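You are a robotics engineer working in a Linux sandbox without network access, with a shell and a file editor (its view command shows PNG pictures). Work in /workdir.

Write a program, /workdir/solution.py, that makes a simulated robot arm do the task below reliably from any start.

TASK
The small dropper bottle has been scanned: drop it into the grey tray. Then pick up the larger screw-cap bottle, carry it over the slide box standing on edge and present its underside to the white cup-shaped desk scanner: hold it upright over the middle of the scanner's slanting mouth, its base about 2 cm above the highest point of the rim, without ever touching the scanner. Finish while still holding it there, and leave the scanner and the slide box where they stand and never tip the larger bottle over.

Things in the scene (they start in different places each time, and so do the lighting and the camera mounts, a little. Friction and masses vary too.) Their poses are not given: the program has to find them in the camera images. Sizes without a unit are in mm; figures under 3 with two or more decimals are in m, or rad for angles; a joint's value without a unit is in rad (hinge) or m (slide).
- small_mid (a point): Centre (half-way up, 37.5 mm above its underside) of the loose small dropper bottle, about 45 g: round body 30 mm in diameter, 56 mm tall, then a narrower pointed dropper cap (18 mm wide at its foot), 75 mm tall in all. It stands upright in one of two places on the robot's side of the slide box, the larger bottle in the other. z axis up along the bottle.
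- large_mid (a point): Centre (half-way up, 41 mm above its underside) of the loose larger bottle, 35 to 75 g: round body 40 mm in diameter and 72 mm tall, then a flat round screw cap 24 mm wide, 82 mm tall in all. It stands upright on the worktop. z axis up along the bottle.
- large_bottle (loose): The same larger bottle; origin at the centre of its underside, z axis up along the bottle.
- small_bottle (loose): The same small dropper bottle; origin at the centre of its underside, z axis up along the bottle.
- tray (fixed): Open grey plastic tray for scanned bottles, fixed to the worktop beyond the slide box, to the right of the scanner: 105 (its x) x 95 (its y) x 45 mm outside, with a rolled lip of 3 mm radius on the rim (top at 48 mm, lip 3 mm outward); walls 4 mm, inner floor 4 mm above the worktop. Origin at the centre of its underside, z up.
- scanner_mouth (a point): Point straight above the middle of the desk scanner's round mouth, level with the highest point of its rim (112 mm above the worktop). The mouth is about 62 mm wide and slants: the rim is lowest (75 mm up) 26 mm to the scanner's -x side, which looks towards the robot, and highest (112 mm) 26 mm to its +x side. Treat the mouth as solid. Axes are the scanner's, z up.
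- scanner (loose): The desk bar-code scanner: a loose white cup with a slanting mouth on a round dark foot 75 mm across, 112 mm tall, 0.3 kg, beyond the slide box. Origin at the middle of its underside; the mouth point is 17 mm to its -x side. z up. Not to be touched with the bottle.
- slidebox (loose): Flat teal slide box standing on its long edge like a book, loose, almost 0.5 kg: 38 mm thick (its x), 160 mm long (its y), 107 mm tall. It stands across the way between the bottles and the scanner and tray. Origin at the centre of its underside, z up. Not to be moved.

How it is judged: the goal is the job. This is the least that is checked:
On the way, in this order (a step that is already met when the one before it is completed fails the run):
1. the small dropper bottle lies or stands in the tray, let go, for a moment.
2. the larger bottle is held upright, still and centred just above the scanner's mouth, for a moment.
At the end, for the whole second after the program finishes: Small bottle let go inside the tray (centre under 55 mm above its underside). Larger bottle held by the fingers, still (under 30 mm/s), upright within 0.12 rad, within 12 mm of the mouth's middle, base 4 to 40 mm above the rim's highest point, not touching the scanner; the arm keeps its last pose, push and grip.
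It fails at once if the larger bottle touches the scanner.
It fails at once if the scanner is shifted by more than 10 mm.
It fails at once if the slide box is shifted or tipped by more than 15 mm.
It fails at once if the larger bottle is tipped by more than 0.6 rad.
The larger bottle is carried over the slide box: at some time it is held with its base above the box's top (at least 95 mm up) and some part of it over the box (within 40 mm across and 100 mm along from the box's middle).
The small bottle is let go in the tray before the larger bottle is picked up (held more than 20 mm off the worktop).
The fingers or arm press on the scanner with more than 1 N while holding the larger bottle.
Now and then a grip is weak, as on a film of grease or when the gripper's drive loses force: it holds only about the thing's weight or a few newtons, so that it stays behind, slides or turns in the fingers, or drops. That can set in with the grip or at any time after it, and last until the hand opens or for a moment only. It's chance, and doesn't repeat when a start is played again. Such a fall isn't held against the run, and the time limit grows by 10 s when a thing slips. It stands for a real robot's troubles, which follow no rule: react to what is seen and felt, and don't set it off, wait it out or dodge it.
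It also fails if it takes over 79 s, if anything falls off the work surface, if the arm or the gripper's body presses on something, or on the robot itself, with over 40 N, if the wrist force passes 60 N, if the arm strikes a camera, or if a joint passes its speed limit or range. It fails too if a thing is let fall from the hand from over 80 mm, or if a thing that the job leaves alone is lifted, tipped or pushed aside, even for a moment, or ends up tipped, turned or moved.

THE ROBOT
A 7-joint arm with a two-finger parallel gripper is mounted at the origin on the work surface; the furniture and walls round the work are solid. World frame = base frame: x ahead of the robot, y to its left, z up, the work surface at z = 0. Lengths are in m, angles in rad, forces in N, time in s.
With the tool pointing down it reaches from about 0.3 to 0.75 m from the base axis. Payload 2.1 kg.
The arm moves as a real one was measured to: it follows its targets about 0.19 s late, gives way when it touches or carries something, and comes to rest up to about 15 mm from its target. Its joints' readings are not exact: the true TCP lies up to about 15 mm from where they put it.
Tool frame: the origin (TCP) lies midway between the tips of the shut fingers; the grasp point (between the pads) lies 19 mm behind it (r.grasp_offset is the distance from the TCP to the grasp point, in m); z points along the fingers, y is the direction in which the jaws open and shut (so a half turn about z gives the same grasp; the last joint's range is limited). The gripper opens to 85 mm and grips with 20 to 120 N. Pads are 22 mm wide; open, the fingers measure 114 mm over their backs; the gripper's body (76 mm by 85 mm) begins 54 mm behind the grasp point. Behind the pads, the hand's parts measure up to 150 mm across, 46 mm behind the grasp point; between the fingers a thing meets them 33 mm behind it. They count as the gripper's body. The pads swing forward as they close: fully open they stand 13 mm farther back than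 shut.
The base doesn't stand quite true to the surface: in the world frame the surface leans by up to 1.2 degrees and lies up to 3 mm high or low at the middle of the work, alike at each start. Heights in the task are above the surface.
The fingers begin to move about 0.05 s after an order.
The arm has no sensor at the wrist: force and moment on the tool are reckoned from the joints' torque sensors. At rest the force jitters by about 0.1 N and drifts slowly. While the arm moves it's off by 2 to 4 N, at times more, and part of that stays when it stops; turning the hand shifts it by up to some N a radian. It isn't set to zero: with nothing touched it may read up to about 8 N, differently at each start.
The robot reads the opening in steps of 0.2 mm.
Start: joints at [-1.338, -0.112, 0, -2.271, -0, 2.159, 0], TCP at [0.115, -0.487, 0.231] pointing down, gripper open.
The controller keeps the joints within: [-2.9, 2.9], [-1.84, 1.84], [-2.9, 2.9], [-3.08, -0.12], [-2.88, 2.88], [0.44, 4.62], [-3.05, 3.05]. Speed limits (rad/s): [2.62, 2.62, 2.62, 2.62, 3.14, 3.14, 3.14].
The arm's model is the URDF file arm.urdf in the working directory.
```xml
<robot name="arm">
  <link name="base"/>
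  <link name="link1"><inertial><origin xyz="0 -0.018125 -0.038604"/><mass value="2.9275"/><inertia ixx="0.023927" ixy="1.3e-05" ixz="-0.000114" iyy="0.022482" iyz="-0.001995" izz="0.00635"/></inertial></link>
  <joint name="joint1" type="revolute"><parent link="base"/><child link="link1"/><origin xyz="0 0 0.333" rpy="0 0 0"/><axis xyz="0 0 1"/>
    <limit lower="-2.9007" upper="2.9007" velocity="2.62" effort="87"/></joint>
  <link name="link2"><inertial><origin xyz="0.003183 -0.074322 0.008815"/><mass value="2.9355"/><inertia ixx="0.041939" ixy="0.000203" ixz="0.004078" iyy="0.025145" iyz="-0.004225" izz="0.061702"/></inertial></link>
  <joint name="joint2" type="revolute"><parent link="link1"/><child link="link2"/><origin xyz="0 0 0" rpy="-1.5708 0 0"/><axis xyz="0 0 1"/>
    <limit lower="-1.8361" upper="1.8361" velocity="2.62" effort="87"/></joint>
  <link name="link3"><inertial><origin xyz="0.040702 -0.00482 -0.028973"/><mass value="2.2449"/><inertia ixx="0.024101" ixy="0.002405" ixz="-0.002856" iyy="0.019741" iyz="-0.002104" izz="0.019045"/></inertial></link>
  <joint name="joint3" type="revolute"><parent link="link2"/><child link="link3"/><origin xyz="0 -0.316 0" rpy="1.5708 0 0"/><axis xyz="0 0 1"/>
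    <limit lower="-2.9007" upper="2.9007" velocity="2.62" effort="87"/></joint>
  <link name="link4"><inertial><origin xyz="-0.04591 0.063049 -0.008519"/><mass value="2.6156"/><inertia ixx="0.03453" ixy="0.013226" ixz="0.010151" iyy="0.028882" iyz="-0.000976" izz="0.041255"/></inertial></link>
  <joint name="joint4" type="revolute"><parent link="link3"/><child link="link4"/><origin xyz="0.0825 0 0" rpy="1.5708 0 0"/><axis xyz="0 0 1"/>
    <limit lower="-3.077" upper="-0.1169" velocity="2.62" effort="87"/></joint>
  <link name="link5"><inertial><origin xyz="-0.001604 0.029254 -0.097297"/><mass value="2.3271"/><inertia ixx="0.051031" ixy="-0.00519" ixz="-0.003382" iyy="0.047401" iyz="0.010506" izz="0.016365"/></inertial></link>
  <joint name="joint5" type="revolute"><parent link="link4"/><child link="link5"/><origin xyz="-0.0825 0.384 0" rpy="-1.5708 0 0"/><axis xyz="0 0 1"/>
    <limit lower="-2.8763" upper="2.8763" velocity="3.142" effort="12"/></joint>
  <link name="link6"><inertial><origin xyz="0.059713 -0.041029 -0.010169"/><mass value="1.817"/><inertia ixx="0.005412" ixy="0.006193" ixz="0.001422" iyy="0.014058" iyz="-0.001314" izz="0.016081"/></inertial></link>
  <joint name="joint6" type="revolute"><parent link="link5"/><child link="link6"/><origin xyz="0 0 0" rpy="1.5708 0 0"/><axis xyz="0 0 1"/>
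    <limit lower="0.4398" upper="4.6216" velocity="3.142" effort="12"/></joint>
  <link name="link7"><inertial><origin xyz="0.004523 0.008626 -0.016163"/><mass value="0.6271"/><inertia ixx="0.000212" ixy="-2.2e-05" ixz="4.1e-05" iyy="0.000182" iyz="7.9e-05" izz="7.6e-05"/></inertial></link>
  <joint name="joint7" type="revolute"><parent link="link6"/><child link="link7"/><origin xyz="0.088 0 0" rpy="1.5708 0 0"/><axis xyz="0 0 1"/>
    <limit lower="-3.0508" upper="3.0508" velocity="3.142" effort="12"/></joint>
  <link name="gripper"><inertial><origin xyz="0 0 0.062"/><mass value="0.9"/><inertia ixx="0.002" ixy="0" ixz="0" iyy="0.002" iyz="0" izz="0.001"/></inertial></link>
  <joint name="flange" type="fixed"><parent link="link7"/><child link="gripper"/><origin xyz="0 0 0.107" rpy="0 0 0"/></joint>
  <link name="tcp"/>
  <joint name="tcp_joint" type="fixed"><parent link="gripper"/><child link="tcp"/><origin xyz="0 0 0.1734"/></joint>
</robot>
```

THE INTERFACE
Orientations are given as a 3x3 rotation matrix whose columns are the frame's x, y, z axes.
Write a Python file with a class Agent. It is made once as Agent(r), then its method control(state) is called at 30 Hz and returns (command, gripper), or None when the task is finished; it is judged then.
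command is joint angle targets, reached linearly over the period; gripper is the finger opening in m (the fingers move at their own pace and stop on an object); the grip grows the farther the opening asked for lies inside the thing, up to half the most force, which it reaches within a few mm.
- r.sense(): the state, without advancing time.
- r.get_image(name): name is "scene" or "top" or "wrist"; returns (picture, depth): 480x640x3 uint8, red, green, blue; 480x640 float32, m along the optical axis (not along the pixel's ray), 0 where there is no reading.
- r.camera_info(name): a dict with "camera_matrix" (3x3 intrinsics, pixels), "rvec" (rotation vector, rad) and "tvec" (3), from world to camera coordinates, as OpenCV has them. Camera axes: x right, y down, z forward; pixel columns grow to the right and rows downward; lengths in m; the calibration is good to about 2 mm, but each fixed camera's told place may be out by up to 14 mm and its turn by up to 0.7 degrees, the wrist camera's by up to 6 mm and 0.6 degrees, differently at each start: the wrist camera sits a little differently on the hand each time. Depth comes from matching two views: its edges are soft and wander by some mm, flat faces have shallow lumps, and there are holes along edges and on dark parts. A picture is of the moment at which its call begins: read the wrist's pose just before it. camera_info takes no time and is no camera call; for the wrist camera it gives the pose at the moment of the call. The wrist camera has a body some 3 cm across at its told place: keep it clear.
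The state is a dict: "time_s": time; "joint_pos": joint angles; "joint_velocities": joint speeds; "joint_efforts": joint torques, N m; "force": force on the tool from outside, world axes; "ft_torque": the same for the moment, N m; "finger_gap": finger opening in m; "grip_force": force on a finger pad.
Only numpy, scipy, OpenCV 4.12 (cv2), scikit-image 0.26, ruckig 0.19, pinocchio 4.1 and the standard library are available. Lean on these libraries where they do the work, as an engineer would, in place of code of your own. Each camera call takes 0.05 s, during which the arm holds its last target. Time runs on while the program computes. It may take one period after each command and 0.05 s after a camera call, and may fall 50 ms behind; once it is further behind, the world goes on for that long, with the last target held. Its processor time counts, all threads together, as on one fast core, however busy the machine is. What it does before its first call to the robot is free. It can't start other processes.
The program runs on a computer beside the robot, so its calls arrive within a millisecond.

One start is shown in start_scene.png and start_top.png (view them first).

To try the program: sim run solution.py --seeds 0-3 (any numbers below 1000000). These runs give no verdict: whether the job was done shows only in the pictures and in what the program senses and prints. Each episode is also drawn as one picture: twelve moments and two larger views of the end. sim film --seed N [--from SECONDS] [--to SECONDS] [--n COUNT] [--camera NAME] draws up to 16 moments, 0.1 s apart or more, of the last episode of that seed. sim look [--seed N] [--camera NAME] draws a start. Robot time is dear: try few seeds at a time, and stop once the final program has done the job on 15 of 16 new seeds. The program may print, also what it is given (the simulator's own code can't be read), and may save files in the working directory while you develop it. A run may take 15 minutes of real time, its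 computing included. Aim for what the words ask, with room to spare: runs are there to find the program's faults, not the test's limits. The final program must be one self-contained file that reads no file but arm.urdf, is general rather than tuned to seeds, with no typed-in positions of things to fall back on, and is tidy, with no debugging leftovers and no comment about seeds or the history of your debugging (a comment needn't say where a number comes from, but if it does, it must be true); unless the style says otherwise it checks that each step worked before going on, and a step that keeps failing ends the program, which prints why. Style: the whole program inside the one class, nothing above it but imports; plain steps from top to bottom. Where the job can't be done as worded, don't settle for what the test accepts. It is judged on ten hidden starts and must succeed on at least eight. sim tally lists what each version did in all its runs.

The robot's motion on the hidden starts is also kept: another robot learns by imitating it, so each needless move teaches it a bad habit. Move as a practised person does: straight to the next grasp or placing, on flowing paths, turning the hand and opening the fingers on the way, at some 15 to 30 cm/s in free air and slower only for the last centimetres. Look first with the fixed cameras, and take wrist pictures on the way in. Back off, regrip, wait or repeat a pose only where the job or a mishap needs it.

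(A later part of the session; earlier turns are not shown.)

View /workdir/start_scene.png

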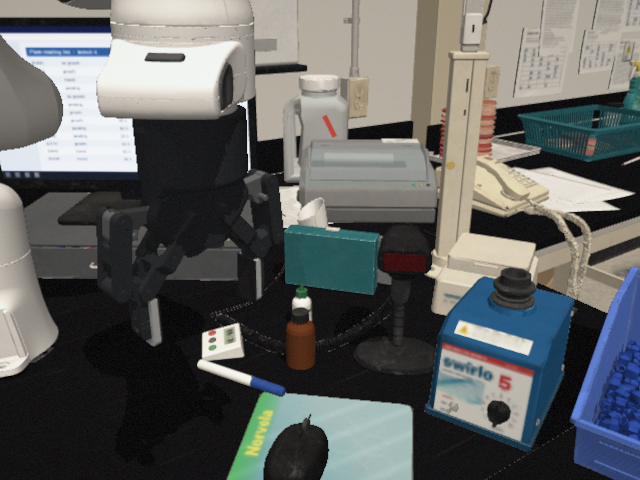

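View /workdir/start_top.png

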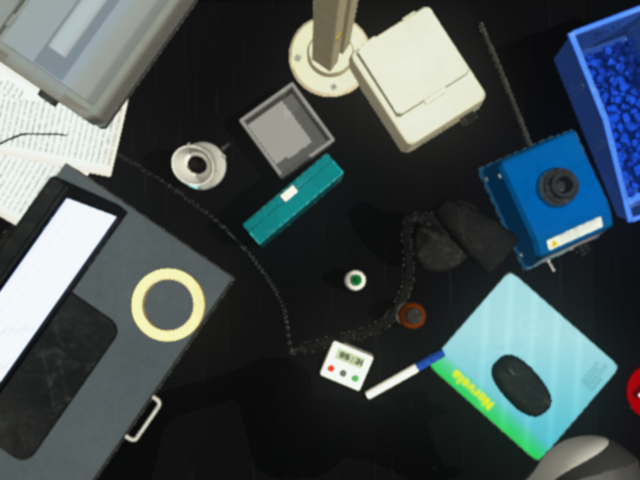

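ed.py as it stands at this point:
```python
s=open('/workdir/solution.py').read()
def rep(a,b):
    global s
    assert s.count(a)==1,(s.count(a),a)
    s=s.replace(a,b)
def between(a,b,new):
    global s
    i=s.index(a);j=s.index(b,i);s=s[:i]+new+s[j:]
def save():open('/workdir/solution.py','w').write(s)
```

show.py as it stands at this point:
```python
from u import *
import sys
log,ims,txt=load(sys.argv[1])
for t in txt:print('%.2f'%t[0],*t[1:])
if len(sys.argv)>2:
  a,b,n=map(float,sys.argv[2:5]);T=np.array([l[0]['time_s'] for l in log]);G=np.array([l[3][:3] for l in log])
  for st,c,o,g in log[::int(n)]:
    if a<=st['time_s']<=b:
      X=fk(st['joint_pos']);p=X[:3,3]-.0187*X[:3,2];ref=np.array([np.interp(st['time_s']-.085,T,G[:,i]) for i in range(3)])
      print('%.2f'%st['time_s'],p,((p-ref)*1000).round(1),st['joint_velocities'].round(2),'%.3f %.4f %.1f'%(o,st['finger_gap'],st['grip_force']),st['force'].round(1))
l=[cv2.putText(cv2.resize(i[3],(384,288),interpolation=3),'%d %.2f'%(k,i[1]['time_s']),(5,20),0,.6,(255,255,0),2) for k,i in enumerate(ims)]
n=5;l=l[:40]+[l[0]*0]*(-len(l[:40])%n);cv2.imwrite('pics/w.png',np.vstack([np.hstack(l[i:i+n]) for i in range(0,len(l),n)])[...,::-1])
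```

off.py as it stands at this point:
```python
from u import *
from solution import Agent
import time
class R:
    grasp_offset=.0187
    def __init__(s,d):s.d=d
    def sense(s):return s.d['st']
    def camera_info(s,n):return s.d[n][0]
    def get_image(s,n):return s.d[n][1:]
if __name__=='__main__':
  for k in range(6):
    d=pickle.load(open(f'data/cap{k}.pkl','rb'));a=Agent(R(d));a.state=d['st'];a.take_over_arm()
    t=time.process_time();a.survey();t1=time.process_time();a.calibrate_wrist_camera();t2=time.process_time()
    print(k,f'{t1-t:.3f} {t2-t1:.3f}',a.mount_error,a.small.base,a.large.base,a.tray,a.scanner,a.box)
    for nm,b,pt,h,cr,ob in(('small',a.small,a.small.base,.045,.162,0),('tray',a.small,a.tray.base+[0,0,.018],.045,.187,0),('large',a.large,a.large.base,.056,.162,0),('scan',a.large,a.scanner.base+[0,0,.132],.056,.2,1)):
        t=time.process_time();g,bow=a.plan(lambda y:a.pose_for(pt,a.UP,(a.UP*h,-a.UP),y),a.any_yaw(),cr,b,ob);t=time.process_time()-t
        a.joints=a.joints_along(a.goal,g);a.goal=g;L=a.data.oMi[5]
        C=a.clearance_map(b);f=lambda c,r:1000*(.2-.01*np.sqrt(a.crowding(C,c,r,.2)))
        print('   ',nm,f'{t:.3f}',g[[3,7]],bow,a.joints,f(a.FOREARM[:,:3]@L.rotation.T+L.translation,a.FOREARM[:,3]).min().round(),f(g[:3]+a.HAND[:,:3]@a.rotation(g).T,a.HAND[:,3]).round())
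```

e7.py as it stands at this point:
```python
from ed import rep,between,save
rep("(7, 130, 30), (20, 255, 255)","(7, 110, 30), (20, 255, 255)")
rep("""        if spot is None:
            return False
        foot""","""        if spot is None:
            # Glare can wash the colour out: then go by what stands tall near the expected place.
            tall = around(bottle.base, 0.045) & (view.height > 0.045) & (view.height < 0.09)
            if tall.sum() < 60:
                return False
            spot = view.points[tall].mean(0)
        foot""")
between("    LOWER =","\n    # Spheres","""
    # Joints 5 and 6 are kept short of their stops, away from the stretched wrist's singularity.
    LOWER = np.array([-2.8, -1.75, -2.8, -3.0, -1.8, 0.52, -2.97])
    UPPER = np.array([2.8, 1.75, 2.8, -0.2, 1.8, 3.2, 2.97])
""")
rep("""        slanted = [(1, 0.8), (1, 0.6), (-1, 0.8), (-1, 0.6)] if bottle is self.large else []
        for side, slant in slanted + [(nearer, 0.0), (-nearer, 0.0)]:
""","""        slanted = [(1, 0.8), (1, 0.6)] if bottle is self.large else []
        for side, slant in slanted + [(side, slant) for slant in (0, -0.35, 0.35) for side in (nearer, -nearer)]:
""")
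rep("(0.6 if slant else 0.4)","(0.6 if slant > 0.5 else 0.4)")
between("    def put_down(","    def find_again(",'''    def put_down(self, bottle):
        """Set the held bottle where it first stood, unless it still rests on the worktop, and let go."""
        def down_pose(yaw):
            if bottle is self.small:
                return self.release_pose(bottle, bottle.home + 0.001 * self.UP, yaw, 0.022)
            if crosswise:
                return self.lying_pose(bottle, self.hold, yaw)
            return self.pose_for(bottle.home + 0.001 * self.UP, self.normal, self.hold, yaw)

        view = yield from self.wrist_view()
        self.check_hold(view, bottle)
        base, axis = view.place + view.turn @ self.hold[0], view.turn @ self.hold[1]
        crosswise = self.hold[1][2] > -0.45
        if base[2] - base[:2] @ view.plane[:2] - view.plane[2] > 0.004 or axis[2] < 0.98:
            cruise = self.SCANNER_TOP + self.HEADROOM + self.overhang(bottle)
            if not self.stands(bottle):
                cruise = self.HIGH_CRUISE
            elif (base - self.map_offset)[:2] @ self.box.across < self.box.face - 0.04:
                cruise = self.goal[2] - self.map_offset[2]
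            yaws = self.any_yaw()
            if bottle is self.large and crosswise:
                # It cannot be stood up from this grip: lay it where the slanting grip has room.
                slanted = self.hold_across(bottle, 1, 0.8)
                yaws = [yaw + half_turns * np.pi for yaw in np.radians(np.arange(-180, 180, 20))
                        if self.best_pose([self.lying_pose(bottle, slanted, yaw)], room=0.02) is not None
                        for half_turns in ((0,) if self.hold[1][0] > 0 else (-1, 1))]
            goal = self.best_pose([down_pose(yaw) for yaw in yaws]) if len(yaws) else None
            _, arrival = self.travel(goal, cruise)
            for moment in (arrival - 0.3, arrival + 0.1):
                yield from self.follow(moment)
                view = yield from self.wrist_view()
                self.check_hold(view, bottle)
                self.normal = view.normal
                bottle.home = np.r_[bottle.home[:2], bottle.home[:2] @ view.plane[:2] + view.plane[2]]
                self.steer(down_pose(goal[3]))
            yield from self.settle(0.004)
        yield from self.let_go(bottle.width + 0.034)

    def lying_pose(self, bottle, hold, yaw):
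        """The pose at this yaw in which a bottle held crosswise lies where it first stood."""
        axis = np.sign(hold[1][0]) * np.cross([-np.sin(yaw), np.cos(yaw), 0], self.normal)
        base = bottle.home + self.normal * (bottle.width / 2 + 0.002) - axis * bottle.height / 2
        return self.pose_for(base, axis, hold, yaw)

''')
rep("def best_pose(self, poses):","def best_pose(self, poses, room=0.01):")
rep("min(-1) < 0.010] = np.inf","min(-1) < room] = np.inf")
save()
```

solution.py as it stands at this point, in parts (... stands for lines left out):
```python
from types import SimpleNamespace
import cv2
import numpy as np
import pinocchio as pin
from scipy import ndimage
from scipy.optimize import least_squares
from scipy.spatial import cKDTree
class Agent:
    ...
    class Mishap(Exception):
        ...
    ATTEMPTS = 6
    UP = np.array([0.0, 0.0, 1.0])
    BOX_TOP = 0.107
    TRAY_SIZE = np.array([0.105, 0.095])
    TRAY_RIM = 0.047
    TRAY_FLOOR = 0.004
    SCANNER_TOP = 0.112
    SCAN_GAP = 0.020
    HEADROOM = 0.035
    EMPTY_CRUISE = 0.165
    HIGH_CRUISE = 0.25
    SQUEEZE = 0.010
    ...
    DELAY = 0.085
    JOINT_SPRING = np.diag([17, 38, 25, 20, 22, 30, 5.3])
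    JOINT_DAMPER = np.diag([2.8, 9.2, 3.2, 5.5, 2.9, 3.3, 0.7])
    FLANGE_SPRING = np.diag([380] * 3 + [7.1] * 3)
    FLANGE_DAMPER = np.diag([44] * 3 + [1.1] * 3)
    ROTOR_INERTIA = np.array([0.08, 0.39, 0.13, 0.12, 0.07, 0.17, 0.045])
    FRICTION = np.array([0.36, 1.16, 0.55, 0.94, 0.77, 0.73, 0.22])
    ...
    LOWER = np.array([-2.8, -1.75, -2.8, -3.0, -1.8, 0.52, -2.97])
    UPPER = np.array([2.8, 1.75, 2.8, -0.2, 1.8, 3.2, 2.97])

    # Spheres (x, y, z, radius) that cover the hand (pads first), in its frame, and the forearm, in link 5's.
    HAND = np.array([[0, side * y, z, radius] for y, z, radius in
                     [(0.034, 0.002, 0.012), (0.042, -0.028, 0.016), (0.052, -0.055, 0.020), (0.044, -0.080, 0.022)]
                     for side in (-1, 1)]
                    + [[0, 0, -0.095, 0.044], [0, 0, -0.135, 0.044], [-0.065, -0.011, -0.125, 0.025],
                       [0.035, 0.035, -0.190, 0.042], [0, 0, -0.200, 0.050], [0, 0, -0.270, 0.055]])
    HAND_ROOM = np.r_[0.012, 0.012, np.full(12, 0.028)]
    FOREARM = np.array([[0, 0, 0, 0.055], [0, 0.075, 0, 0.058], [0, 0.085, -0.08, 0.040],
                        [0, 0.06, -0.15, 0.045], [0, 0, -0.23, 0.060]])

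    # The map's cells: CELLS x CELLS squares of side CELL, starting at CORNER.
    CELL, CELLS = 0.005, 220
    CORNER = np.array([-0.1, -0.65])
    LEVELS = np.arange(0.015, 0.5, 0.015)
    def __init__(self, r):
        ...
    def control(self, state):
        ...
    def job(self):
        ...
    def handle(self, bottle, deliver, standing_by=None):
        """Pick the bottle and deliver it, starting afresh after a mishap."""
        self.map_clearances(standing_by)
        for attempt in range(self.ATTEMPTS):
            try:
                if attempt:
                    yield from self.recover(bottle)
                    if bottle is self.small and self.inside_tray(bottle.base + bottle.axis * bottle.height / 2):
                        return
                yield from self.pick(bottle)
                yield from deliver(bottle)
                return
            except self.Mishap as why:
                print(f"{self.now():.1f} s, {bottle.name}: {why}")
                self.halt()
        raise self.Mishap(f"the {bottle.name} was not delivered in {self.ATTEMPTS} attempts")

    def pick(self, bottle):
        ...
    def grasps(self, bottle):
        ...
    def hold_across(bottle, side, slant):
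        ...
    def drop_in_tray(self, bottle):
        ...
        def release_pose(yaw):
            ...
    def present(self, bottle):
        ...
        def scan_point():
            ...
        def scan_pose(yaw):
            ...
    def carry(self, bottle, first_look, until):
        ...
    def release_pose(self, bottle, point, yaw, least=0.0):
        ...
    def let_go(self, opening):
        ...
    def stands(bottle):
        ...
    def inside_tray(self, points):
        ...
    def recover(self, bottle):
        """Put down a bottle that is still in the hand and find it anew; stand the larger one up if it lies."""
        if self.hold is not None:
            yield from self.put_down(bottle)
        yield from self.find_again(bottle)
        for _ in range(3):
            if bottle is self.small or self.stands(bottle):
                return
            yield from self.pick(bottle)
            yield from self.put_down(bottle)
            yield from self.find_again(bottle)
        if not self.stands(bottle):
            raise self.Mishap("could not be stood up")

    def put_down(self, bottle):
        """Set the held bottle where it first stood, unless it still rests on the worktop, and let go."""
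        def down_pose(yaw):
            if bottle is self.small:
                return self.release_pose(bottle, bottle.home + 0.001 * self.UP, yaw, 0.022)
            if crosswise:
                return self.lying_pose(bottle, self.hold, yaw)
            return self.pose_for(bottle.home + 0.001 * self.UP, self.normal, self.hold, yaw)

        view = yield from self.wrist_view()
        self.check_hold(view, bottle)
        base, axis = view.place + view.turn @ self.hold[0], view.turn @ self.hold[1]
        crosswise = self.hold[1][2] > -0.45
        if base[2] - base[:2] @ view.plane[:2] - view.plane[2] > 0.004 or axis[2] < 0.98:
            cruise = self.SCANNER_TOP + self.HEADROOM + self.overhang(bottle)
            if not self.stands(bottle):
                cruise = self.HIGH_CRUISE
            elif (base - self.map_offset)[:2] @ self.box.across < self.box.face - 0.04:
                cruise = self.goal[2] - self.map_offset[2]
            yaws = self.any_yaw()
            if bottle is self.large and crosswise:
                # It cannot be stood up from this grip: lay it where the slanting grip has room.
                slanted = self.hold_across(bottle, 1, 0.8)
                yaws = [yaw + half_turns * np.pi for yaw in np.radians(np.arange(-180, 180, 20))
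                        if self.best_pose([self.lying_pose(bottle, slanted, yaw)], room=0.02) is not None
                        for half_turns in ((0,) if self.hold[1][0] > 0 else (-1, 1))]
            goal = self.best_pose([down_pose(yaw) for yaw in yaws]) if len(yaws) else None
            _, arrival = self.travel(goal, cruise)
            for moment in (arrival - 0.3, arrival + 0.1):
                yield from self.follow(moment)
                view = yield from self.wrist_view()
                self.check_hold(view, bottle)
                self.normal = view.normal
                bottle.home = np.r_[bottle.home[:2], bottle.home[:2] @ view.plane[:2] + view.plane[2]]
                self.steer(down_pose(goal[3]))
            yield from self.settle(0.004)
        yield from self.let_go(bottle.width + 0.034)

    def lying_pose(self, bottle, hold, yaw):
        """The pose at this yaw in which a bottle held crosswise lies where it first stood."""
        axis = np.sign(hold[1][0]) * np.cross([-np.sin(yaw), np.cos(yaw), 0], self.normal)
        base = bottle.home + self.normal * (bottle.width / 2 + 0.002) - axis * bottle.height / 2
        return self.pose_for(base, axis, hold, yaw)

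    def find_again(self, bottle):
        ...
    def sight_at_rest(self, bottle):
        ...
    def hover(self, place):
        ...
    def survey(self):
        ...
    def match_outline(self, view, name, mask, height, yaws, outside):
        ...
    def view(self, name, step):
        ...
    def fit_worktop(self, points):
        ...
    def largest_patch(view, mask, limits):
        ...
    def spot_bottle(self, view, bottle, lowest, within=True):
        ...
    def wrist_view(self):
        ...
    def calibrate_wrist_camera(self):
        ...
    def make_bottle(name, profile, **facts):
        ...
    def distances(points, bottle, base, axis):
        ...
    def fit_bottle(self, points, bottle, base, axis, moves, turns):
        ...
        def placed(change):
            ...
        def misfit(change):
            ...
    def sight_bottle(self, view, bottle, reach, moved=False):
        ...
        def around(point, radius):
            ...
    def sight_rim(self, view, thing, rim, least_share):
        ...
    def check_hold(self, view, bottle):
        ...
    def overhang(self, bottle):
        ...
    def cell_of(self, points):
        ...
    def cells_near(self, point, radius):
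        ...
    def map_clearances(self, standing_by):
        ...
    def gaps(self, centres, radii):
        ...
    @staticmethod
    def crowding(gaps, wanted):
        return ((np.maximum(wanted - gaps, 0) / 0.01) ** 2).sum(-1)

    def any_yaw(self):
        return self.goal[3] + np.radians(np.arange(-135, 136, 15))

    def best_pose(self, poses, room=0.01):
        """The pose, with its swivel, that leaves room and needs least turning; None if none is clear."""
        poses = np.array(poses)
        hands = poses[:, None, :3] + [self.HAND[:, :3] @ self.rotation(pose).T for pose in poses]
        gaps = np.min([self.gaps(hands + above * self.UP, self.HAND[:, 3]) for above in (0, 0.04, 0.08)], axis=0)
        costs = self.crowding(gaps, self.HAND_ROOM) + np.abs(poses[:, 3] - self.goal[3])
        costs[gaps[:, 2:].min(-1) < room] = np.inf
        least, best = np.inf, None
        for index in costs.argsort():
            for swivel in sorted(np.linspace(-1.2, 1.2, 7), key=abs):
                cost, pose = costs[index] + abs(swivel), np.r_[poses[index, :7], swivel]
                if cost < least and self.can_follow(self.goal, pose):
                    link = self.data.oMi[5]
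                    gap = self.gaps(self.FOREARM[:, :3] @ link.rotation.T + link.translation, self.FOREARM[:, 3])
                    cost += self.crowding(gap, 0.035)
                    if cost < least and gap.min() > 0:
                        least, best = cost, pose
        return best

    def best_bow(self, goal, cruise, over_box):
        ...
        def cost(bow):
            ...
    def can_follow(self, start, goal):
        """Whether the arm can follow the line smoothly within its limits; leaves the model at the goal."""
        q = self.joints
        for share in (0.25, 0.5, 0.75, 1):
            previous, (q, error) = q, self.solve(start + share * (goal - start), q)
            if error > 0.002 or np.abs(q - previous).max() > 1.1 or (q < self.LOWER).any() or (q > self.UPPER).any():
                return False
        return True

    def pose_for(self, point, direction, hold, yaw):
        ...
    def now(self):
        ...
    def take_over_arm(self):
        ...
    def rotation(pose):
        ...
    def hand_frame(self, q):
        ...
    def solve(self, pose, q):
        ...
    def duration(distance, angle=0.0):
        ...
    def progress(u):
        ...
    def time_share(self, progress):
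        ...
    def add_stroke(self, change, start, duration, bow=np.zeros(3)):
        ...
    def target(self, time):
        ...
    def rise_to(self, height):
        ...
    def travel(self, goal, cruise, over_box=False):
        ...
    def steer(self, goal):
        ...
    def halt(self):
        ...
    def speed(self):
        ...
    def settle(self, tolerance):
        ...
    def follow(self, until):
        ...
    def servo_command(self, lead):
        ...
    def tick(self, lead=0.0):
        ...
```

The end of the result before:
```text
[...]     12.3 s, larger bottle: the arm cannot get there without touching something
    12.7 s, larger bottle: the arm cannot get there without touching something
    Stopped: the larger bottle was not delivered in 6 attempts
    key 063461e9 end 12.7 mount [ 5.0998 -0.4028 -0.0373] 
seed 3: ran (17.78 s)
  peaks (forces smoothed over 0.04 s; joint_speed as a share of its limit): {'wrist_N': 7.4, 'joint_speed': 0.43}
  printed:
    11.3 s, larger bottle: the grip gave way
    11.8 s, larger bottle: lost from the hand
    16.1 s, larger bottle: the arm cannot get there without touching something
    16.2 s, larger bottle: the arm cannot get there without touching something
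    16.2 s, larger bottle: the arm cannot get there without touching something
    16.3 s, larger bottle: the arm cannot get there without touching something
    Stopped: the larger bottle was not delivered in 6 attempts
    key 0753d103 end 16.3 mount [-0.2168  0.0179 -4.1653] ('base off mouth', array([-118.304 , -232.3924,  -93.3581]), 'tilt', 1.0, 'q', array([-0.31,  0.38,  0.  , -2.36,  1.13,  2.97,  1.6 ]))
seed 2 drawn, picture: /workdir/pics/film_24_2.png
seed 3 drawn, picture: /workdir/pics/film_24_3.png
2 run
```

```bash
cd /workdir; cat > e8.py <<'E'
from ed import rep,between,save
rep("def best_pose(self, poses, room=0.01):","def best_pose(self, poses):")
rep(", room=0.02)",")")
rep("costs[gaps[:, 2:].min(-1) < room] = np.inf","costs[(gaps < self.HAND_LEAST).any(-1)] = np.inf")
rep("    HAND_ROOM = np.r_[0.012, 0.012, np.full(12, 0.028)]\n","    HAND_ROOM = np.repeat([0.012, 0.028], [2, 12])\n    HAND_LEAST = np.repeat([-np.inf, 0.0, 0.01], [2, 2, 10])\n")
between("        q = self.joints\n        for share","            if error > 0.002",'''        q, crossing = self.joints, np.linspace(start, goal, 5)
        crossing[:, 2] = max(start[2], goal[2], self.EMPTY_CRUISE)
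        for pose in (*crossing, goal):
            previous, (q, error) = q, self.solve(pose, q)
''')
rep("can follow the line smoothly within","can cross and sink to the goal within")
rep("within its limits; leaves the model at the goal.","within its limits; leaves the model there.")
save()
E
python e8.py; sed -i 's/,room=.02//' off4.py; OMP_NUM_THREADS=1 python off4.py; python show.py 063461e9 | grep bottle | tail -1;python show.py 0753d103 | grep -v None| tail -12
```

```text
0 yaw -1.34 sw 0.0 pad 17 hand 35 arm 147 | yaw -1.86 sw 0.0 pad 21 hand 29 arm 85 | yaw -1.86 sw 0.0 pad 28 hand 53 arm 184 | yaw -1.86 sw 1.2 pad 71 hand 80 arm 48 |
   (0.39, -0.19) 0  pick(0.7,-0.7 yaw 0.0 sw 0.0) stand(yaw 0.5 sw 0.0) regrip 0.5 scan 0.0 0.06
   (0.39, -0.19) 45  pick(0.8,-0.6 yaw 0.8 sw 0.0) stand(yaw 0.8 sw 0.0) regrip 0.8 scan 0.0 0.05
   (0.39, -0.19) 90  pick(0.8,-0.6 yaw 1.6 sw 0.0) stand(yaw 0.8 sw 0.0) regrip 0.8 scan 0.0 0.05
   (0.39, -0.19) 135  pick(-1.0,-0.0 yaw -0.8 sw 0.0) lay -1.4 pick(0.7,-0.7 yaw 1.7 sw 0.0) stand(yaw 1.0 sw 0.0) regrip 1.0 scan -0.1 0.10
   (0.39, -0.19) 180  pick(1.0,-0.0 yaw -3.1 sw 0.0) lay -2.4 pick(0.7,-0.7 yaw -2.4 sw 0.0) stand(yaw -1.4 sw 0.0) regrip -1.4 scan -1.4 0.07
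   (0.39, -0.19) 225  pick(0.7,-0.7 yaw -2.4 sw 0.0) stand(yaw -1.3 sw 0.0) regrip -1.3 scan -1.3 0.03
   (0.39, -0.19) 270  pick(1.0,-0.0 yaw -1.6 sw 0.0) lay -2.4 pick(0.7,-0.7 yaw -2.4 sw 0.0) stand(yaw -1.4 sw 0.0) regrip -1.4 scan -1.4 0.06
   (0.39, -0.19) 315  pick(1.0,-0.0 yaw -0.8 sw 0.0) lay -0.3 pick(0.7,-0.7 yaw -0.3 sw 0.0) stand(yaw 0.4 sw 0.0) regrip 0.4 scan -0.1 0.09
   (0.35, -0.29) 0  pick(-1.0,-0.0 yaw -3.1 sw 0.0) lay 0.7 pick(0.7,-0.7 yaw -2.4 sw 0.0) stand(yaw -1.4 sw 0.0) regrip -1.4 scan -1.4 0.06
   (0.35, -0.29) 45  pick(0.7,-0.7 yaw 0.8 sw 0.0) stand(yaw 0.8 sw 0.0) regrip 0.8 scan 0.0 0.05
   (0.35, -0.29) 90  pick(0.7,-0.7 yaw 1.6 sw 0.0) stand(yaw 1.0 sw 0.0) regrip 1.0 scan 0.0 0.06
   (0.35, -0.29) 135  pick(-1.0,-0.0 yaw -0.8 sw 0.0) lay -1.4 pick(0.7,-0.7 yaw 1.7 sw 0.0) stand(yaw 1.0 sw 0.0) regrip 1.0 scan -0.1 0.10
   (0.35, -0.29) 180  pick(0.9,-0.3 yaw -3.1 sw 0.0) lay -2.4 pick(0.7,-0.7 yaw -2.4 sw 0.0) stand(yaw -1.4 sw 0.0) regrip -1.4 scan -1.4 0.06
   (0.35, -0.29) 225  pick(0.7,-0.7 yaw -2.4 sw 0.0) stand(yaw -1.3 sw 0.0) regrip -1.3 scan -1.3 0.03
   (0.35, -0.29) 270  pick(1.0,-0.0 yaw -1.6 sw 0.0) lay -2.4 pick(0.7,-0.7 yaw -2.4 sw 0.0) stand(yaw -1.4 sw 0.0) regrip -1.4 scan -1.4 0.06
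   (0.35, -0.29) 315  pick(1.0,-0.0 yaw -0.8 sw 0.0) lay -0.3 pick(0.7,-0.7 yaw -0.3 sw 0.0) stand(yaw 0.4 sw 0.0) regrip 0.4 scan -0.1 0.09
   (0.47, -0.16) 0  pick(-1.0,-0.0 yaw -3.1 sw 0.0) lay 0.7 pick(0.7,-0.7 yaw -2.4 sw 0.0) stand(yaw -1.4 sw 0.0) regrip -1.4 scan -1.4 0.06
   (0.47, -0.16) 45  pick(-1.0,-0.0 yaw -2.4 sw 0.0) lay 0.7 pick(0.7,-0.7 yaw -2.4 sw 0.0) stand(yaw -1.4 sw 0.0) regrip -1.4 scan -1.4 0.06
   (0.47, -0.16) 90  pick(-1.0,-0.0 yaw -1.6 sw 0.0) lay -1.4 pick(0.7,-0.7 yaw 1.7 sw 0.0) stand(yaw 1.0 sw 0.0) regrip 1.0 scan -0.1 0.08
   (0.47, -0.16) 135  NOPICK 0.00
   (0.47, -0.16) 180  NOPICK 0.03
   (0.47, -0.16) 225  pick(0.7,-0.7 yaw -2.4 sw 0.0) stand(yaw -1.3 sw 0.0) regrip -1.3 scan -1.3 0.03
   (0.47, -0.16) 270  pick(0.9,-0.3 yaw -1.6 sw 0.0) lay -2.4 pick(0.7,-0.7 yaw -2.4 sw 0.0) stand(yaw -1.4 sw 0.0) regrip -1.4 scan -1.4 0.06
   (0.47, -0.16) 315  NOPICK 0.00
1 yaw -1.34 sw 0.0 pad 34 hand 51 arm 173 | yaw -1.86 sw 0.0 pad 25 hand 25 arm 93 | yaw -1.34 sw 0.0 pad 28 hand 19 arm 131 | yaw -1.34 sw 0.8 pad 71 hand 92 arm 33 |
   (0.39, -0.19) 0  pick(0.7,-0.7 yaw 0.0 sw 0.0) stand(yaw 0.3 sw 0.0) regrip 1.6 scan 0.3 0.08
   (0.39, -0.19) 45  pick(0.8,-0.6 yaw 0.8 sw 0.0) stand(yaw 0.8 sw 0.0) regrip 1.6 scan 0.3 0.06
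   (0.39, -0.19) 90  pick(0.7,-0.7 yaw 1.6 sw 0.0) stand(yaw 0.5 sw 0.0) regrip 1.6 scan 0.3 0.07
   (0.39, -0.19) 135  pick(-1.0,-0.0 yaw -0.8 sw 0.0) lay -1.7 pick(0.7,-0.7 yaw 1.4 sw 0.0) stand(yaw 0.6 sw 0.0) regrip 1.4 scan 0.1 0.11
   (0.39, -0.19) 180  pick(1.0,-0.0 yaw -3.1 sw 0.0) lay -2.8 pick(0.7,-0.7 yaw -2.8 sw 0.0) stand(yaw -2.0 sw 0.0) regrip -2.8 scan -2.5 0.07
   (0.39, -0.19) 225  pick(0.7,-0.7 yaw -2.4 sw 0.0) stand(yaw -1.8 sw 0.0) regrip -2.9 scan -2.6 0.03
   (0.39, -0.19) 270  pick(1.0,-0.0 yaw -1.6 sw 0.0) lay 1.4 pick(0.7,-0.7 yaw 1.4 sw 0.0) stand(yaw 0.6 sw 0.0) regrip 1.4 scan 0.1 0.09
   (0.39, -0.19) 315  pick(1.0,-0.0 yaw -0.8 sw 0.0) lay 1.4 pick(0.7,-0.7 yaw 1.4 sw 0.0) stand(yaw 0.6 sw 0.0) regrip 1.4 scan 0.1 0.09
   (0.35, -0.29) 0  pick(-1.0,-0.0 yaw -3.1 sw 0.0) NOLAY2 0.02
   (0.35, -0.29) 45  pick(0.7,-0.7 yaw 0.8 sw 0.0) stand(yaw 0.5 sw 0.0) regrip 1.6 scan 0.3 0.06
   (0.35, -0.29) 90  pick(0.7,-0.7 yaw 1.6 sw 0.0) stand(yaw 0.5 sw 0.0) regrip 1.6 scan 0.3 0.06
   (0.35, -0.29) 135  pick(-1.0,-0.0 yaw -0.8 sw 0.0) lay -1.7 pick(0.7,-0.7 yaw 1.4 sw 0.0) stand(yaw 0.6 sw 0.0) regrip 1.4 scan 0.1 0.11
   (0.35, -0.29) 180  pick(1.0,-0.0 yaw -3.1 sw 0.0) lay -2.8 pick(0.7,-0.7 yaw -2.8 sw 0.0) stand(yaw -2.0 sw 0.0) regrip -2.8 scan -2.5 0.07
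   (0.35, -0.29) 225  pick(0.7,-0.7 yaw -2.4 sw 0.0) stand(yaw -1.8 sw 0.0) regrip -2.9 scan -2.6 0.03
   (0.35, -0.29) 270  pick(1.0,-0.0 yaw -1.6 sw 0.0) lay 1.4 pick(0.7,-0.7 yaw 1.4 sw 0.0) stand(yaw 0.6 sw 0.0) regrip 1.4 scan 0.1 0.10
   (0.35, -0.29) 315  pick(1.0,-0.0 yaw -0.8 sw 0.0) lay 1.4 pick(0.7,-0.7 yaw 1.4 sw 0.0) stand(yaw 0.6 sw 0.0) regrip 1.4 scan 0.1 0.09
   (0.47, -0.16) 0  NOPICK 0.02
   (0.47, -0.16) 45  pick(-1.0,-0.0 yaw -2.4 sw 0.0) NOLAY2 0.02
   (0.47, -0.16) 90  pick(0.9,0.3 yaw 1.6 sw 0.0) NOLAY2 0.03
   (0.47, -0.16) 135  NOPICK 0.00
   (0.47, -0.16) 180  NOPICK 0.02
   (0.47, -0.16) 225  pick(0.7,-0.7 yaw -2.4 sw 0.0) stand(yaw -1.8 sw 0.0) regrip -2.9 scan -2.6 0.03
   (0.47, -0.16) 270  NOPICK 0.00
   (0.47, -0.16) 315  NOPICK 0.00
2 yaw -1.34 sw 0.0 pad 17 hand 33 arm 147 | yaw -1.86 sw 0.0 pad 24 hand 31 arm 85 | yaw -1.86 sw 0.0 pad 33 hand 54 arm 166 | yaw -1.86 sw 1.2 pad 71 hand 76 arm 41 |
3 yaw -1.34 sw 0.0 pad 18 hand 43 arm 172 | yaw -1.86 sw 0.0 pad 20 hand 27 arm 86 | yaw -1.86 sw 0.0 pad 35 hand 59 arm 188 | yaw -1.86 sw 0.0 pad 71 hand 96 arm 32 |
4 yaw -1.34 sw 0.0 pad 21 hand 44 arm 177 | yaw -1.60 sw 0.0 pad 17 hand 26 arm 87 | yaw -1.34 sw 0.0 pad 28 hand 22 arm 133 | yaw -1.34 sw 0.8 pad 71 hand 65 arm 32 |
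5 yaw -1.34 sw 0.0 pad 17 hand 43 arm 160 | yaw -1.86 sw 0.0 pad 20 hand 25 arm 97 | yaw -1.86 sw 0.0 pad 36 hand 56 arm 174 | yaw -1.86 sw 1.2 pad 71 hand 74 arm 29 |
12.70 23 bottle larger bottle True [ 0.3566 -0.1465  0.0198] [-0.928   0.3692 -0.0507]
11.40 17 hold (array([-0.0031,  0.0017,  0.074 ]), array([ 0.2804, -0.0011, -0.9599])) 0.7437325905292479 0.049600000000000005 0
11.40 17 plan (array([ 0.3515, -0.2859,  0.0753, -1.5997,  0.0174,  0.3192,  0.0047,  0.    ]), 0) 0.0
12.38 18 bottle larger bottle True [ 0.4725 -0.2057  0.0254] [0.9918 0.1271 0.01  ]
12.67 19 bottle larger bottle True [ 0.4726 -0.2058  0.0253] [0.9925 0.1219 0.0084]
12.67 19 plan (array([ 0.5051, -0.2018,  0.0296, -3.0194, -0.    , -0.3584, -0.    ,  0.    ]), 0) 0.0
14.52 20 bottle larger bottle True [ 0.4726 -0.2079  0.0253] [0.9924 0.1226 0.0077]
14.87 21 bottle larger bottle True [ 0.4731 -0.2053  0.0255] [0.9923 0.123  0.0112]
15.28 22 bottle larger bottle True [ 0.4732 -0.2043  0.0252] [0.99   0.1412 0.0085]
16.13 23 hold (array([ 0.0324,  0.    , -0.0064]), array([-0.9379,  0.0018,  0.3468])) 0.9949238578680203 0.038200000000000005 60
16.22 24 hold (array([ 0.0323, -0.0001, -0.0064]), array([-0.9385,  0.0018,  0.3454])) 0.9974619289340102 0.038200000000000005 60
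16.30 25 hold (array([ 0.0323, -0.0001, -0.0063]), array([-0.9387,  0.0018,  0.3447])) 0.9923664122137404 0.038200000000000005 60
16.38 26 hold (array([ 0.0325, -0.0001, -0.0065]), array([-0.9387,  0.0018,  0.3447])) 0.9873096446700508 0.038200000000000005 60
```

```bash
cd /workdir; cat solution.py wrap.py fault.py > dev.py; sim run dev.py --seeds 2-3
```

```text
seed 2: ran (14.62 s)
  peaks (forces smoothed over 0.04 s; joint_speed as a share of its limit): {'wrist_N': 7.46, 'joint_speed': 0.32}
  printed:
    10.5 s, larger bottle: the grip gave way
    10.7 s, larger bottle: lost from the hand
    12.1 s, larger bottle: the arm cannot get there without touching something
    12.4 s, larger bottle: the arm cannot get there without touching something
    12.8 s, larger bottle: the arm cannot get there without touching something
    13.2 s, larger bottle: the arm cannot get there without touching something
    Stopped: the larger bottle was not delivered in 6 attempts
    key 063461e9 end 13.2 mount [ 5.0998 -0.4028 -0.0373] 
seed 3: ran (17.78 s)
  peaks (forces smoothed over 0.04 s; joint_speed as a share of its limit): {'wrist_N': 7.4, 'joint_speed': 0.43}
  printed:
    11.3 s, larger bottle: the grip gave way
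    11.8 s, larger bottle: lost from the hand
    16.1 s, larger bottle: the arm cannot get there without touching something
    16.2 s, larger bottle: the arm cannot get there without touching something
    16.2 s, larger bottle: the arm cannot get there without touching something
    16.3 s, larger bottle: the arm cannot get there without touching something
    Stopped: the larger bottle was not delivered in 6 attempts
    key 0753d103 end 16.3 mount [-0.2168  0.0179 -4.1653] ('base off mouth', array([-118.304 , -232.3924,  -93.3581]), 'tilt', 1.0, 'q', array([-0.31,  0.38,  0.  , -2.36,  1.13,  2.97,  1.6 ]))
seed 2 drawn, picture: /workdir/pics/film_26_2.png
seed 3 drawn, picture: /workdir/pics/film_26_3.png
2 run
```

```bash
cd /workdir; cat > off5.py <<'E'
from off import *
for key in('063461e9','0753d103'):
    log,ims,txt=load(key);r=R({'st':ims[0][1],'top':ims[0][2:]});a=Agent(r);a.state=ims[0][1];a.take_over_arm();a.survey();a.map_clearances(None);b=a.large
    S=[t for t in txt if t[2]=='bottle' and t[3]==b.name and t[4]];home=[t for t in S if t[6][2]>.9][-1]
    b.home=home[5];a.normal=home[6];a.map_offset=b.home-b.on_map;b.base,b.axis=S[-1][5:7];a.goal=log[-1][3];a.joints=log[-1][0]['joint_pos'];print(key,b.home,b.base,b.axis,a.goal)
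    def why(p):
        h=p[:3]+a.HAND[:,:3]@a.rotation(p).T;g=np.min([a.gaps(h+z*a.UP,a.HAND[:,3]) for z in(0,.04,.08)],0);q=a.joints
        for u in np.linspace(0,1,9):q=a.solve(a.goal+u*(p-a.goal),q)[0]
        return round(p[3],1),(g*1000).round(),[int(a.can_follow(a.goal,np.r_[p[:7],s])) for s in(-.8,0,.8)],q.round(1)
    if key[1]=='6':
        for hold,yaws in a.grasps(b):
            for y in yaws:
                if -5<y<3:print(hold[1].round(1),*why(a.pose_for(b.base,b.axis,hold,y)))
    else:
        hold=[t for t in txt if t[2]=='hold'][-1][3]
        for y in np.radians(np.arange(-180,180,20)):print('sl',*why(a.lying_pose(b,a.hold_across(b,1,.8),y)))
        for y in np.radians(np.arange(-270,90,20)):print('lay',*why(a.lying_pose(b,hold,y)))
E
python off5.py
```

```text
063461e9 [ 0.3982 -0.1853  0.0012] [ 0.4137 -0.0445  0.0185] [-0.888   0.4568 -0.0535] [ 0.4269 -0.1456  0.2145 -1.8142  0.0362 -0.1049 -0.0046  0.205 ]
[ 0.7  0.  -0.7] -3.6 [ 32. -12.  34. -16.  44. -20.  43. -22. -15.   5.  37.   2.  38.  76.] [0, 0, 0] [-0.1  0.2  0.2 -2.9  3.8  2.3 -0.1]
[ 0.7  0.  -0.7] 2.7 [ 32. -12.  34. -16.  44. -20.  43. -22. -15.   5.  37.   2.  38.  76.] [0, 0, 0] [-0.1  0.2  0.2 -2.9 -2.5  2.3 -0.1]
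[ 0.8  0.  -0.6] -3.6 [ 32. -12.  32. -16.  44. -20.  43. -22. -12.   0.  47.  32.  43. 104.] [0, 0, 0] [-0.2  0.1  0.2 -2.8  3.8  2.7 -0.2]
[ 0.8  0.  -0.6] 2.7 [ 32. -12.  32. -16.  44. -20.  43. -22. -12.   0.  47.  32.  43. 104.] [0, 0, 0] [-0.2  0.1  0.2 -2.8 -2.5  2.7 -0.2]
[-1.  0. -0.] -0.5 [-12.  35. -16.  35. -20.  48.  -2.  51.   3.  35.  19.  86.  77. 131.] [0, 1, 0] [-0.3  0.1  0.2 -2.8 -0.3  3.   0.6]
[ 1.  0. -0.] -3.6 [ 35. -12.  35. -16.  48. -20.  51.  -2.   3.  35.  25.  61.  77. 131.] [0, 0, 0] [-0.3  0.1  0.2 -2.8 -0.3  3.   3.8]
[ 1.  0. -0.] 2.7 [ 35. -12.  35. -16.  48. -20.  51.  -2.   3.  35.  25.  61.  77. 131.] [0, 1, 0] [-0.3  0.1  0.2 -2.8 -0.3  3.  -2.5]
[-0.9  0.   0.3] -0.5 [-12.  35. -16.  38. -10.  51.   3.  53.   6.  17.  41.  50.  58. 118.] [1, 1, 1] [-0.3  0.2  0.2 -2.5  0.1  2.5  0.3]
[0.9 0.  0.3] -3.6 [ 35. -12.  38. -16.  51. -10.  53.   3.   6.  17.  -9.  84.  58. 118.] [0, 0, 0] [-0.3  0.2  0.2 -2.5  0.1  2.5  3.4]
[0.9 0.  0.3] 2.7 [ 35. -12.  38. -16.  51. -10.  53.   3.   6.  17.  -9.  84.  58. 118.] [0, 0, 0] [-0.3  0.2  0.2 -2.5  0.1  2.5 -2.9]
[-0.9  0.  -0.3] -0.5 [-12.  35. -16.  31. -20.  41. -19.  45. -10.   6.   7.  84.  54. 114.] [0, 0, 0] [-0.4  0.2  0.2 -2.7 -2.2  3.   2.4]
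[ 0.9  0.  -0.3] -3.6 [ 35. -12.  31. -16.  41. -20.  45. -19. -10.   6.  67.  35.  54. 114.] [0, 0, 0] [ 0.   0.3  0.2 -2.9  0.7  3.6  3.1]
[ 0.9  0.  -0.3] 2.7 [ 35. -12.  31. -16.  41. -20.  45. -19. -10.   6.  67.  35.  54. 114.] [0, 0, 0] [-0.4  0.2  0.2 -2.7 -2.2  3.  -0.7]
0753d103 [ 0.3505 -0.3062  0.0031] [ 0.4732 -0.2043  0.0252] [0.99   0.1412 0.0085] [ 0.5056 -0.1997  0.0294 -3.0194 -0.0068 -0.3584 -0.0186  0.    ]
sl -3.1 [ -7.  -3.  15.  14.  30.  29.  44.  45.  33.  60.  92.  82. 106. 161.] [0, 0, 0] [-0.9  0.3  0.  -2.6  2.   2.5  0.3]
sl -2.8 [ -7.  -1.  10.  19.  29.  37.  49.  46.  33.  61.  77.  93. 104. 163.] [1, 1, 1] [-1.   0.3  0.  -2.5  1.5  2.4  0.5]
sl -2.4 [ -2.   3.   9.  31.  26.  32.  43.  46.  34.  63.  58.  92. 110. 157.] [1, 1, 1] [-1.   0.4  0.  -2.3  1.1  2.2  0.5]
sl -2.1 [ -2.  16.  14.  27.   7.  31.  18.  46.  35.  53.  42. 102.  80. 123.] [1, 1, 1] [-1.   0.5  0.  -2.2  0.8  2.1  0.5]
sl -1.7 [  2.   8.  16.  22.  -9.  31. -11.  48.  12.  20.  23.  86.  47.  88.] [1, 1, 1] [-1.   0.6  0.  -2.   0.5  1.9  0.4]
sl -1.4 [ -1.   0.  16.  19.  -2.  34. -17.  48. -13. -12.  11.  40.  13.  49.] [1, 1, 1] [-0.9  0.7  0.  -1.8  0.3  1.8  0.3]
sl -1.0 [ -2.  -1.  16.  11.   5.  31.  -8.  28. -30. -44.   7. -14. -31.  17.] [1, 1, 1] [-0.8  0.7  0.  -1.7  0.2  1.7  0.2]
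sl -0.7 [ -2.  -2.  11.  10.  17.  21.   3.   3. -30. -44.  14. -34. -41.   9.] [1, 1, 1] [-0.7  0.7  0.  -1.7 -0.   1.6 -0. ]
sl -0.3 [ -2.  -7.  16.  11.  18.   2.  24. -15. -26. -44.  21. -17. -39.  13.] [1, 1, 1] [-0.6  0.7  0.  -1.7 -0.2  1.7 -0.2]
sl 0.0 [ -2.  -7.  18.  15.  30.  -9.  35. -15. -12. -33.  31. -12. -29.  18.] [1, 1, 1] [-0.5  0.7  0.  -1.8 -0.4  1.8 -0.3]
sl 0.3 [-2. -2. 18. 16. 41. -2. 48. -4.  9. -0. 49.  8. 13. 50.] [1, 1, 1] [-0.4  0.6  0.  -2.  -0.6  1.9 -0.4]
sl 0.7 [-1. -2. 15. 14. 35.  8. 55. 13. 23. 40. 66. 34. 52. 59.] [0, 0, 0] [-0.4  0.5  0.  -2.2 -0.8  2.1 -0.5]
sl 1.0 [ 2.  2. 14. 13. 28. 14. 46. 29. 37. 68. 84. 27. 51. 55.] [0, 0, 0] [-0.4  0.4  0.  -2.4 -1.1  2.2 -0.5]
sl 1.4 [ 12.  -1.  16.  13.  28.  17.  43.  40.  39.  71. 101.  33.  66.  69.] [0, 0, 0] [-0.4  0.3  0.  -2.5 -1.5  2.3 -0.4]
sl 1.7 [  8.  -3.  25.  14.  34.  34.  41.  55.  31.  57. 112.  69.  90. 114.] [0, 0, 0] [-0.5  0.3  0.  -2.6 -2.   2.4 -0.3]
sl 2.1 [ -0.  -3.  27.  17.  31.  37.  47.  48.  29.  44. 116.  66.  80. 132.] [0, 0, 0] [-0.6  0.2  0.  -2.7 -2.6  2.5 -0.2]
sl 2.4 [ -1.  -3.  23.  14.  30.  30.  43.  42.  29.  44. 112.  62.  83. 137.] [0, 0, 0] [-0.7  0.2  0.  -2.7 -3.2  2.5  0. ]
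sl 2.8 [ -3.  -3.  20.  14.  28.  28.  43.  43.  33.  56. 104.  71.  96. 143.] [0, 0, 0] [-0.8  0.2  0.  -2.7 -3.8  2.5  0.2]
lay -4.7 [ 17.  -2.  29.  18.  48.  30.  65.  55.  56.  82.  59. 103.  95. 126.] [0, 0, 0] [-0.4  0.5  0.  -2.2  2.2  3.6  2.1]
lay -4.4 [  5.  -2.  31.  22.  47.  40.  70.  65.  56.  93.  59. 130. 112. 144.] [0, 0, 0] [-0.3  0.4  0.  -2.5  1.6  3.4  2.4]
lay -4.0 [ -1.  -2.  27.  25.  46.  46.  67.  66.  56.  92.  52. 120. 119. 155.] [0, 0, 0] [-0.5  0.3  0.  -2.3  2.5  3.3  0.9]
lay -3.7 [  2.  -1.  22.  22.  44.  44.  66.  64.  58.  93.  49. 118. 115. 154.] [0, 0, 0] [-0.6  0.3  0.  -2.5  2.   3.1  1.1]
lay -3.3 [ -2.  -2.  15.  22.  38.  43.  60.  64.  57.  85.  45. 122. 105. 142.] [0, 1, 1] [-0.6  0.2  0.  -2.6  1.5  3.   1.2]
lay -3.0 [ -7.  -2.  12.  22.  36.  44.  57.  66.  52.  73.  42. 134.  89. 130.] [0, 1, 1] [-0.7  0.2  0.  -2.6  1.2  2.8  1.1]
lay -2.6 [ -7.   3.  12.  25.  24.  47.  37.  71.  48.  58.  43. 127.  76. 112.] [1, 1, 1] [-0.8  0.3  0.  -2.5  0.9  2.7  1. ]
lay -2.3 [ -2.  12.  14.  34.   9.  51.  18.  71.  38.  43.  51. 106.  53.  89.] [1, 1, 1] [-0.8  0.3  0.  -2.4  0.7  2.6  0.9]
lay -1.9 [-2. 12. 20. 30.  5. 50.  6. 66. 27. 22. 55. 74. 33. 69.] [1, 1, 1] [-0.8  0.3  0.  -2.4  0.5  2.5  0.7]
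lay -1.6 [ 3.  6. 23. 26.  8. 47. 10. 62. 14.  7. 62. 49.  9. 51.] [1, 1, 1] [-0.8  0.4  0.  -2.3  0.3  2.4  0.5]
lay -1.2 [ -1.   1.  23.  22.  19.  42.  13.  57.   2.  -8.  69.  16. -12.  38.] [1, 1, 1] [-0.8  0.4  0.  -2.2  0.2  2.3  0.3]
lay -0.9 [ -1.   1.  19.  14.  32.  37.  27.  38.  -2. -12.  72. -15. -23.  34.] [1, 1, 1] [-0.7  0.4  0.  -2.2  0.1  2.3  0.1]
lay -0.5 [ -2.  -7.  23.  12.  34.  34.  41.  22.  -0.  -9.  75. -40. -21.  34.] [1, 1, 1] [-0.7  0.4  0.  -2.2 -0.1  2.3 -0.1]
lay -0.2 [ -0.  -7.  24.  13.  45.  16.  58.   7.   9.  -2.  74. -41. -15.  33.] [1, 1, 1] [-0.7  0.4  0.  -2.2 -0.2  2.3 -0.3]
lay 0.2 [ -2.  -2.  24.  16.  48.   5.  64.   5.  19.   9.  70. -42.  -3.  37.] [1, 1, 1] [-0.6  0.4  0.  -2.3 -0.3  2.4 -0.5]
lay 0.5 [-2. -2. 22. 23. 45.  8. 66. 10. 30. 26. 70. -7. 17. 51.] [1, 1, 1] [-0.6  0.3  0.  -2.3 -0.5  2.4 -0.7]
lay 0.9 [-1. -1. 22. 22. 43. 15. 65. 20. 44. 47. 66. 28. 48. 74.] [1, 1, 1] [-0.6  0.3  0.  -2.4 -0.7  2.6 -0.8]
lay 1.2 [  9.   2.  23.  21.  43.  29.  64.  38.  57.  65.  63.  68.  71. 102.] [0, 0, 1] [-0.6  0.3  0.  -2.5 -1.   2.7 -1. ]
```

```bash
cd /workdir; cat > e9.py <<'E'
from ed import rep,between,save
rep("""                return
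            yield from self.pick(bottle)
            yield from self.put_down(bottle)
""","""                return
            # The slanting hand needs room: work at the freer of the two places where the bottles stood.
            bottle.home = max(self.small.home, bottle.home, key=lambda home: self.gaps(home + 0.15 * self.UP, 0))
            yield from self.pick(bottle)
            yield from self.put_down(bottle)
""")
rep('''"""Set the held bottle where it first stood, unless''','''"""Set the held bottle down at its home, unless''')
rep("crosswise lies where it first stood.","crosswise lies at its home.")
save()
E
python e9.py; cat > faults.txt <<'E'
{'0753d103':(.04,1.25,.3,.05),'06b67c69':(.04,.6,.3,.05)}
E
cat solution.py wrap.py fault.py > dev.py; sim run dev.py --seeds 3,5
```

```text
seed 3: ran (20.08 s, 0.05 s of it while the program computed)
  peaks (forces smoothed over 0.04 s; joint_speed as a share of its limit): {'wrist_N': 7.35, 'joint_speed': 0.33}
  printed:
    3.7 s, dropper bottle: the grip gave way
    6.1 s, dropper bottle: the grip gave way
    16.2 s, larger bottle: the grip gave way
    16.8 s, larger bottle: lost from the hand
    17.5 s, larger bottle: the arm cannot get there without touching something
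    17.9 s, larger bottle: the arm cannot get there without touching something
    18.3 s, larger bottle: the arm cannot get there without touching something
    18.6 s, larger bottle: the arm cannot get there without touching something
    Stopped: the larger bottle was not delivered in 6 attempts
    key 0753d103 end 18.6 mount [-0.0998 -0.0791 -4.2418] 
seed 5: ran (17.78 s)
  peaks (forces smoothed over 0.04 s; joint_speed as a share of its limit): {'wrist_N': 7.12, 'joint_speed': 0.37}
  printed:
    10.7 s, larger bottle: the grip gave way
    11.2 s, larger bottle: lost from the hand
    15.2 s, larger bottle: the arm cannot get there without touching something
    15.6 s, larger bottle: the arm cannot get there without touching something
    16.0 s, larger bottle: the arm cannot get there without touching something
    16.3 s, larger bottle: the arm cannot get there without touching something
    Stopped: the larger bottle was not delivered in 6 attempts
    key 06b67c69 end 16.3 mount [-4.1085 -1.2905  0.6037] 
seed 3 drawn, picture: /workdir/pics/film_28_3.png
seed 5 drawn, picture: /workdir/pics/film_28_5.png
2 run
```

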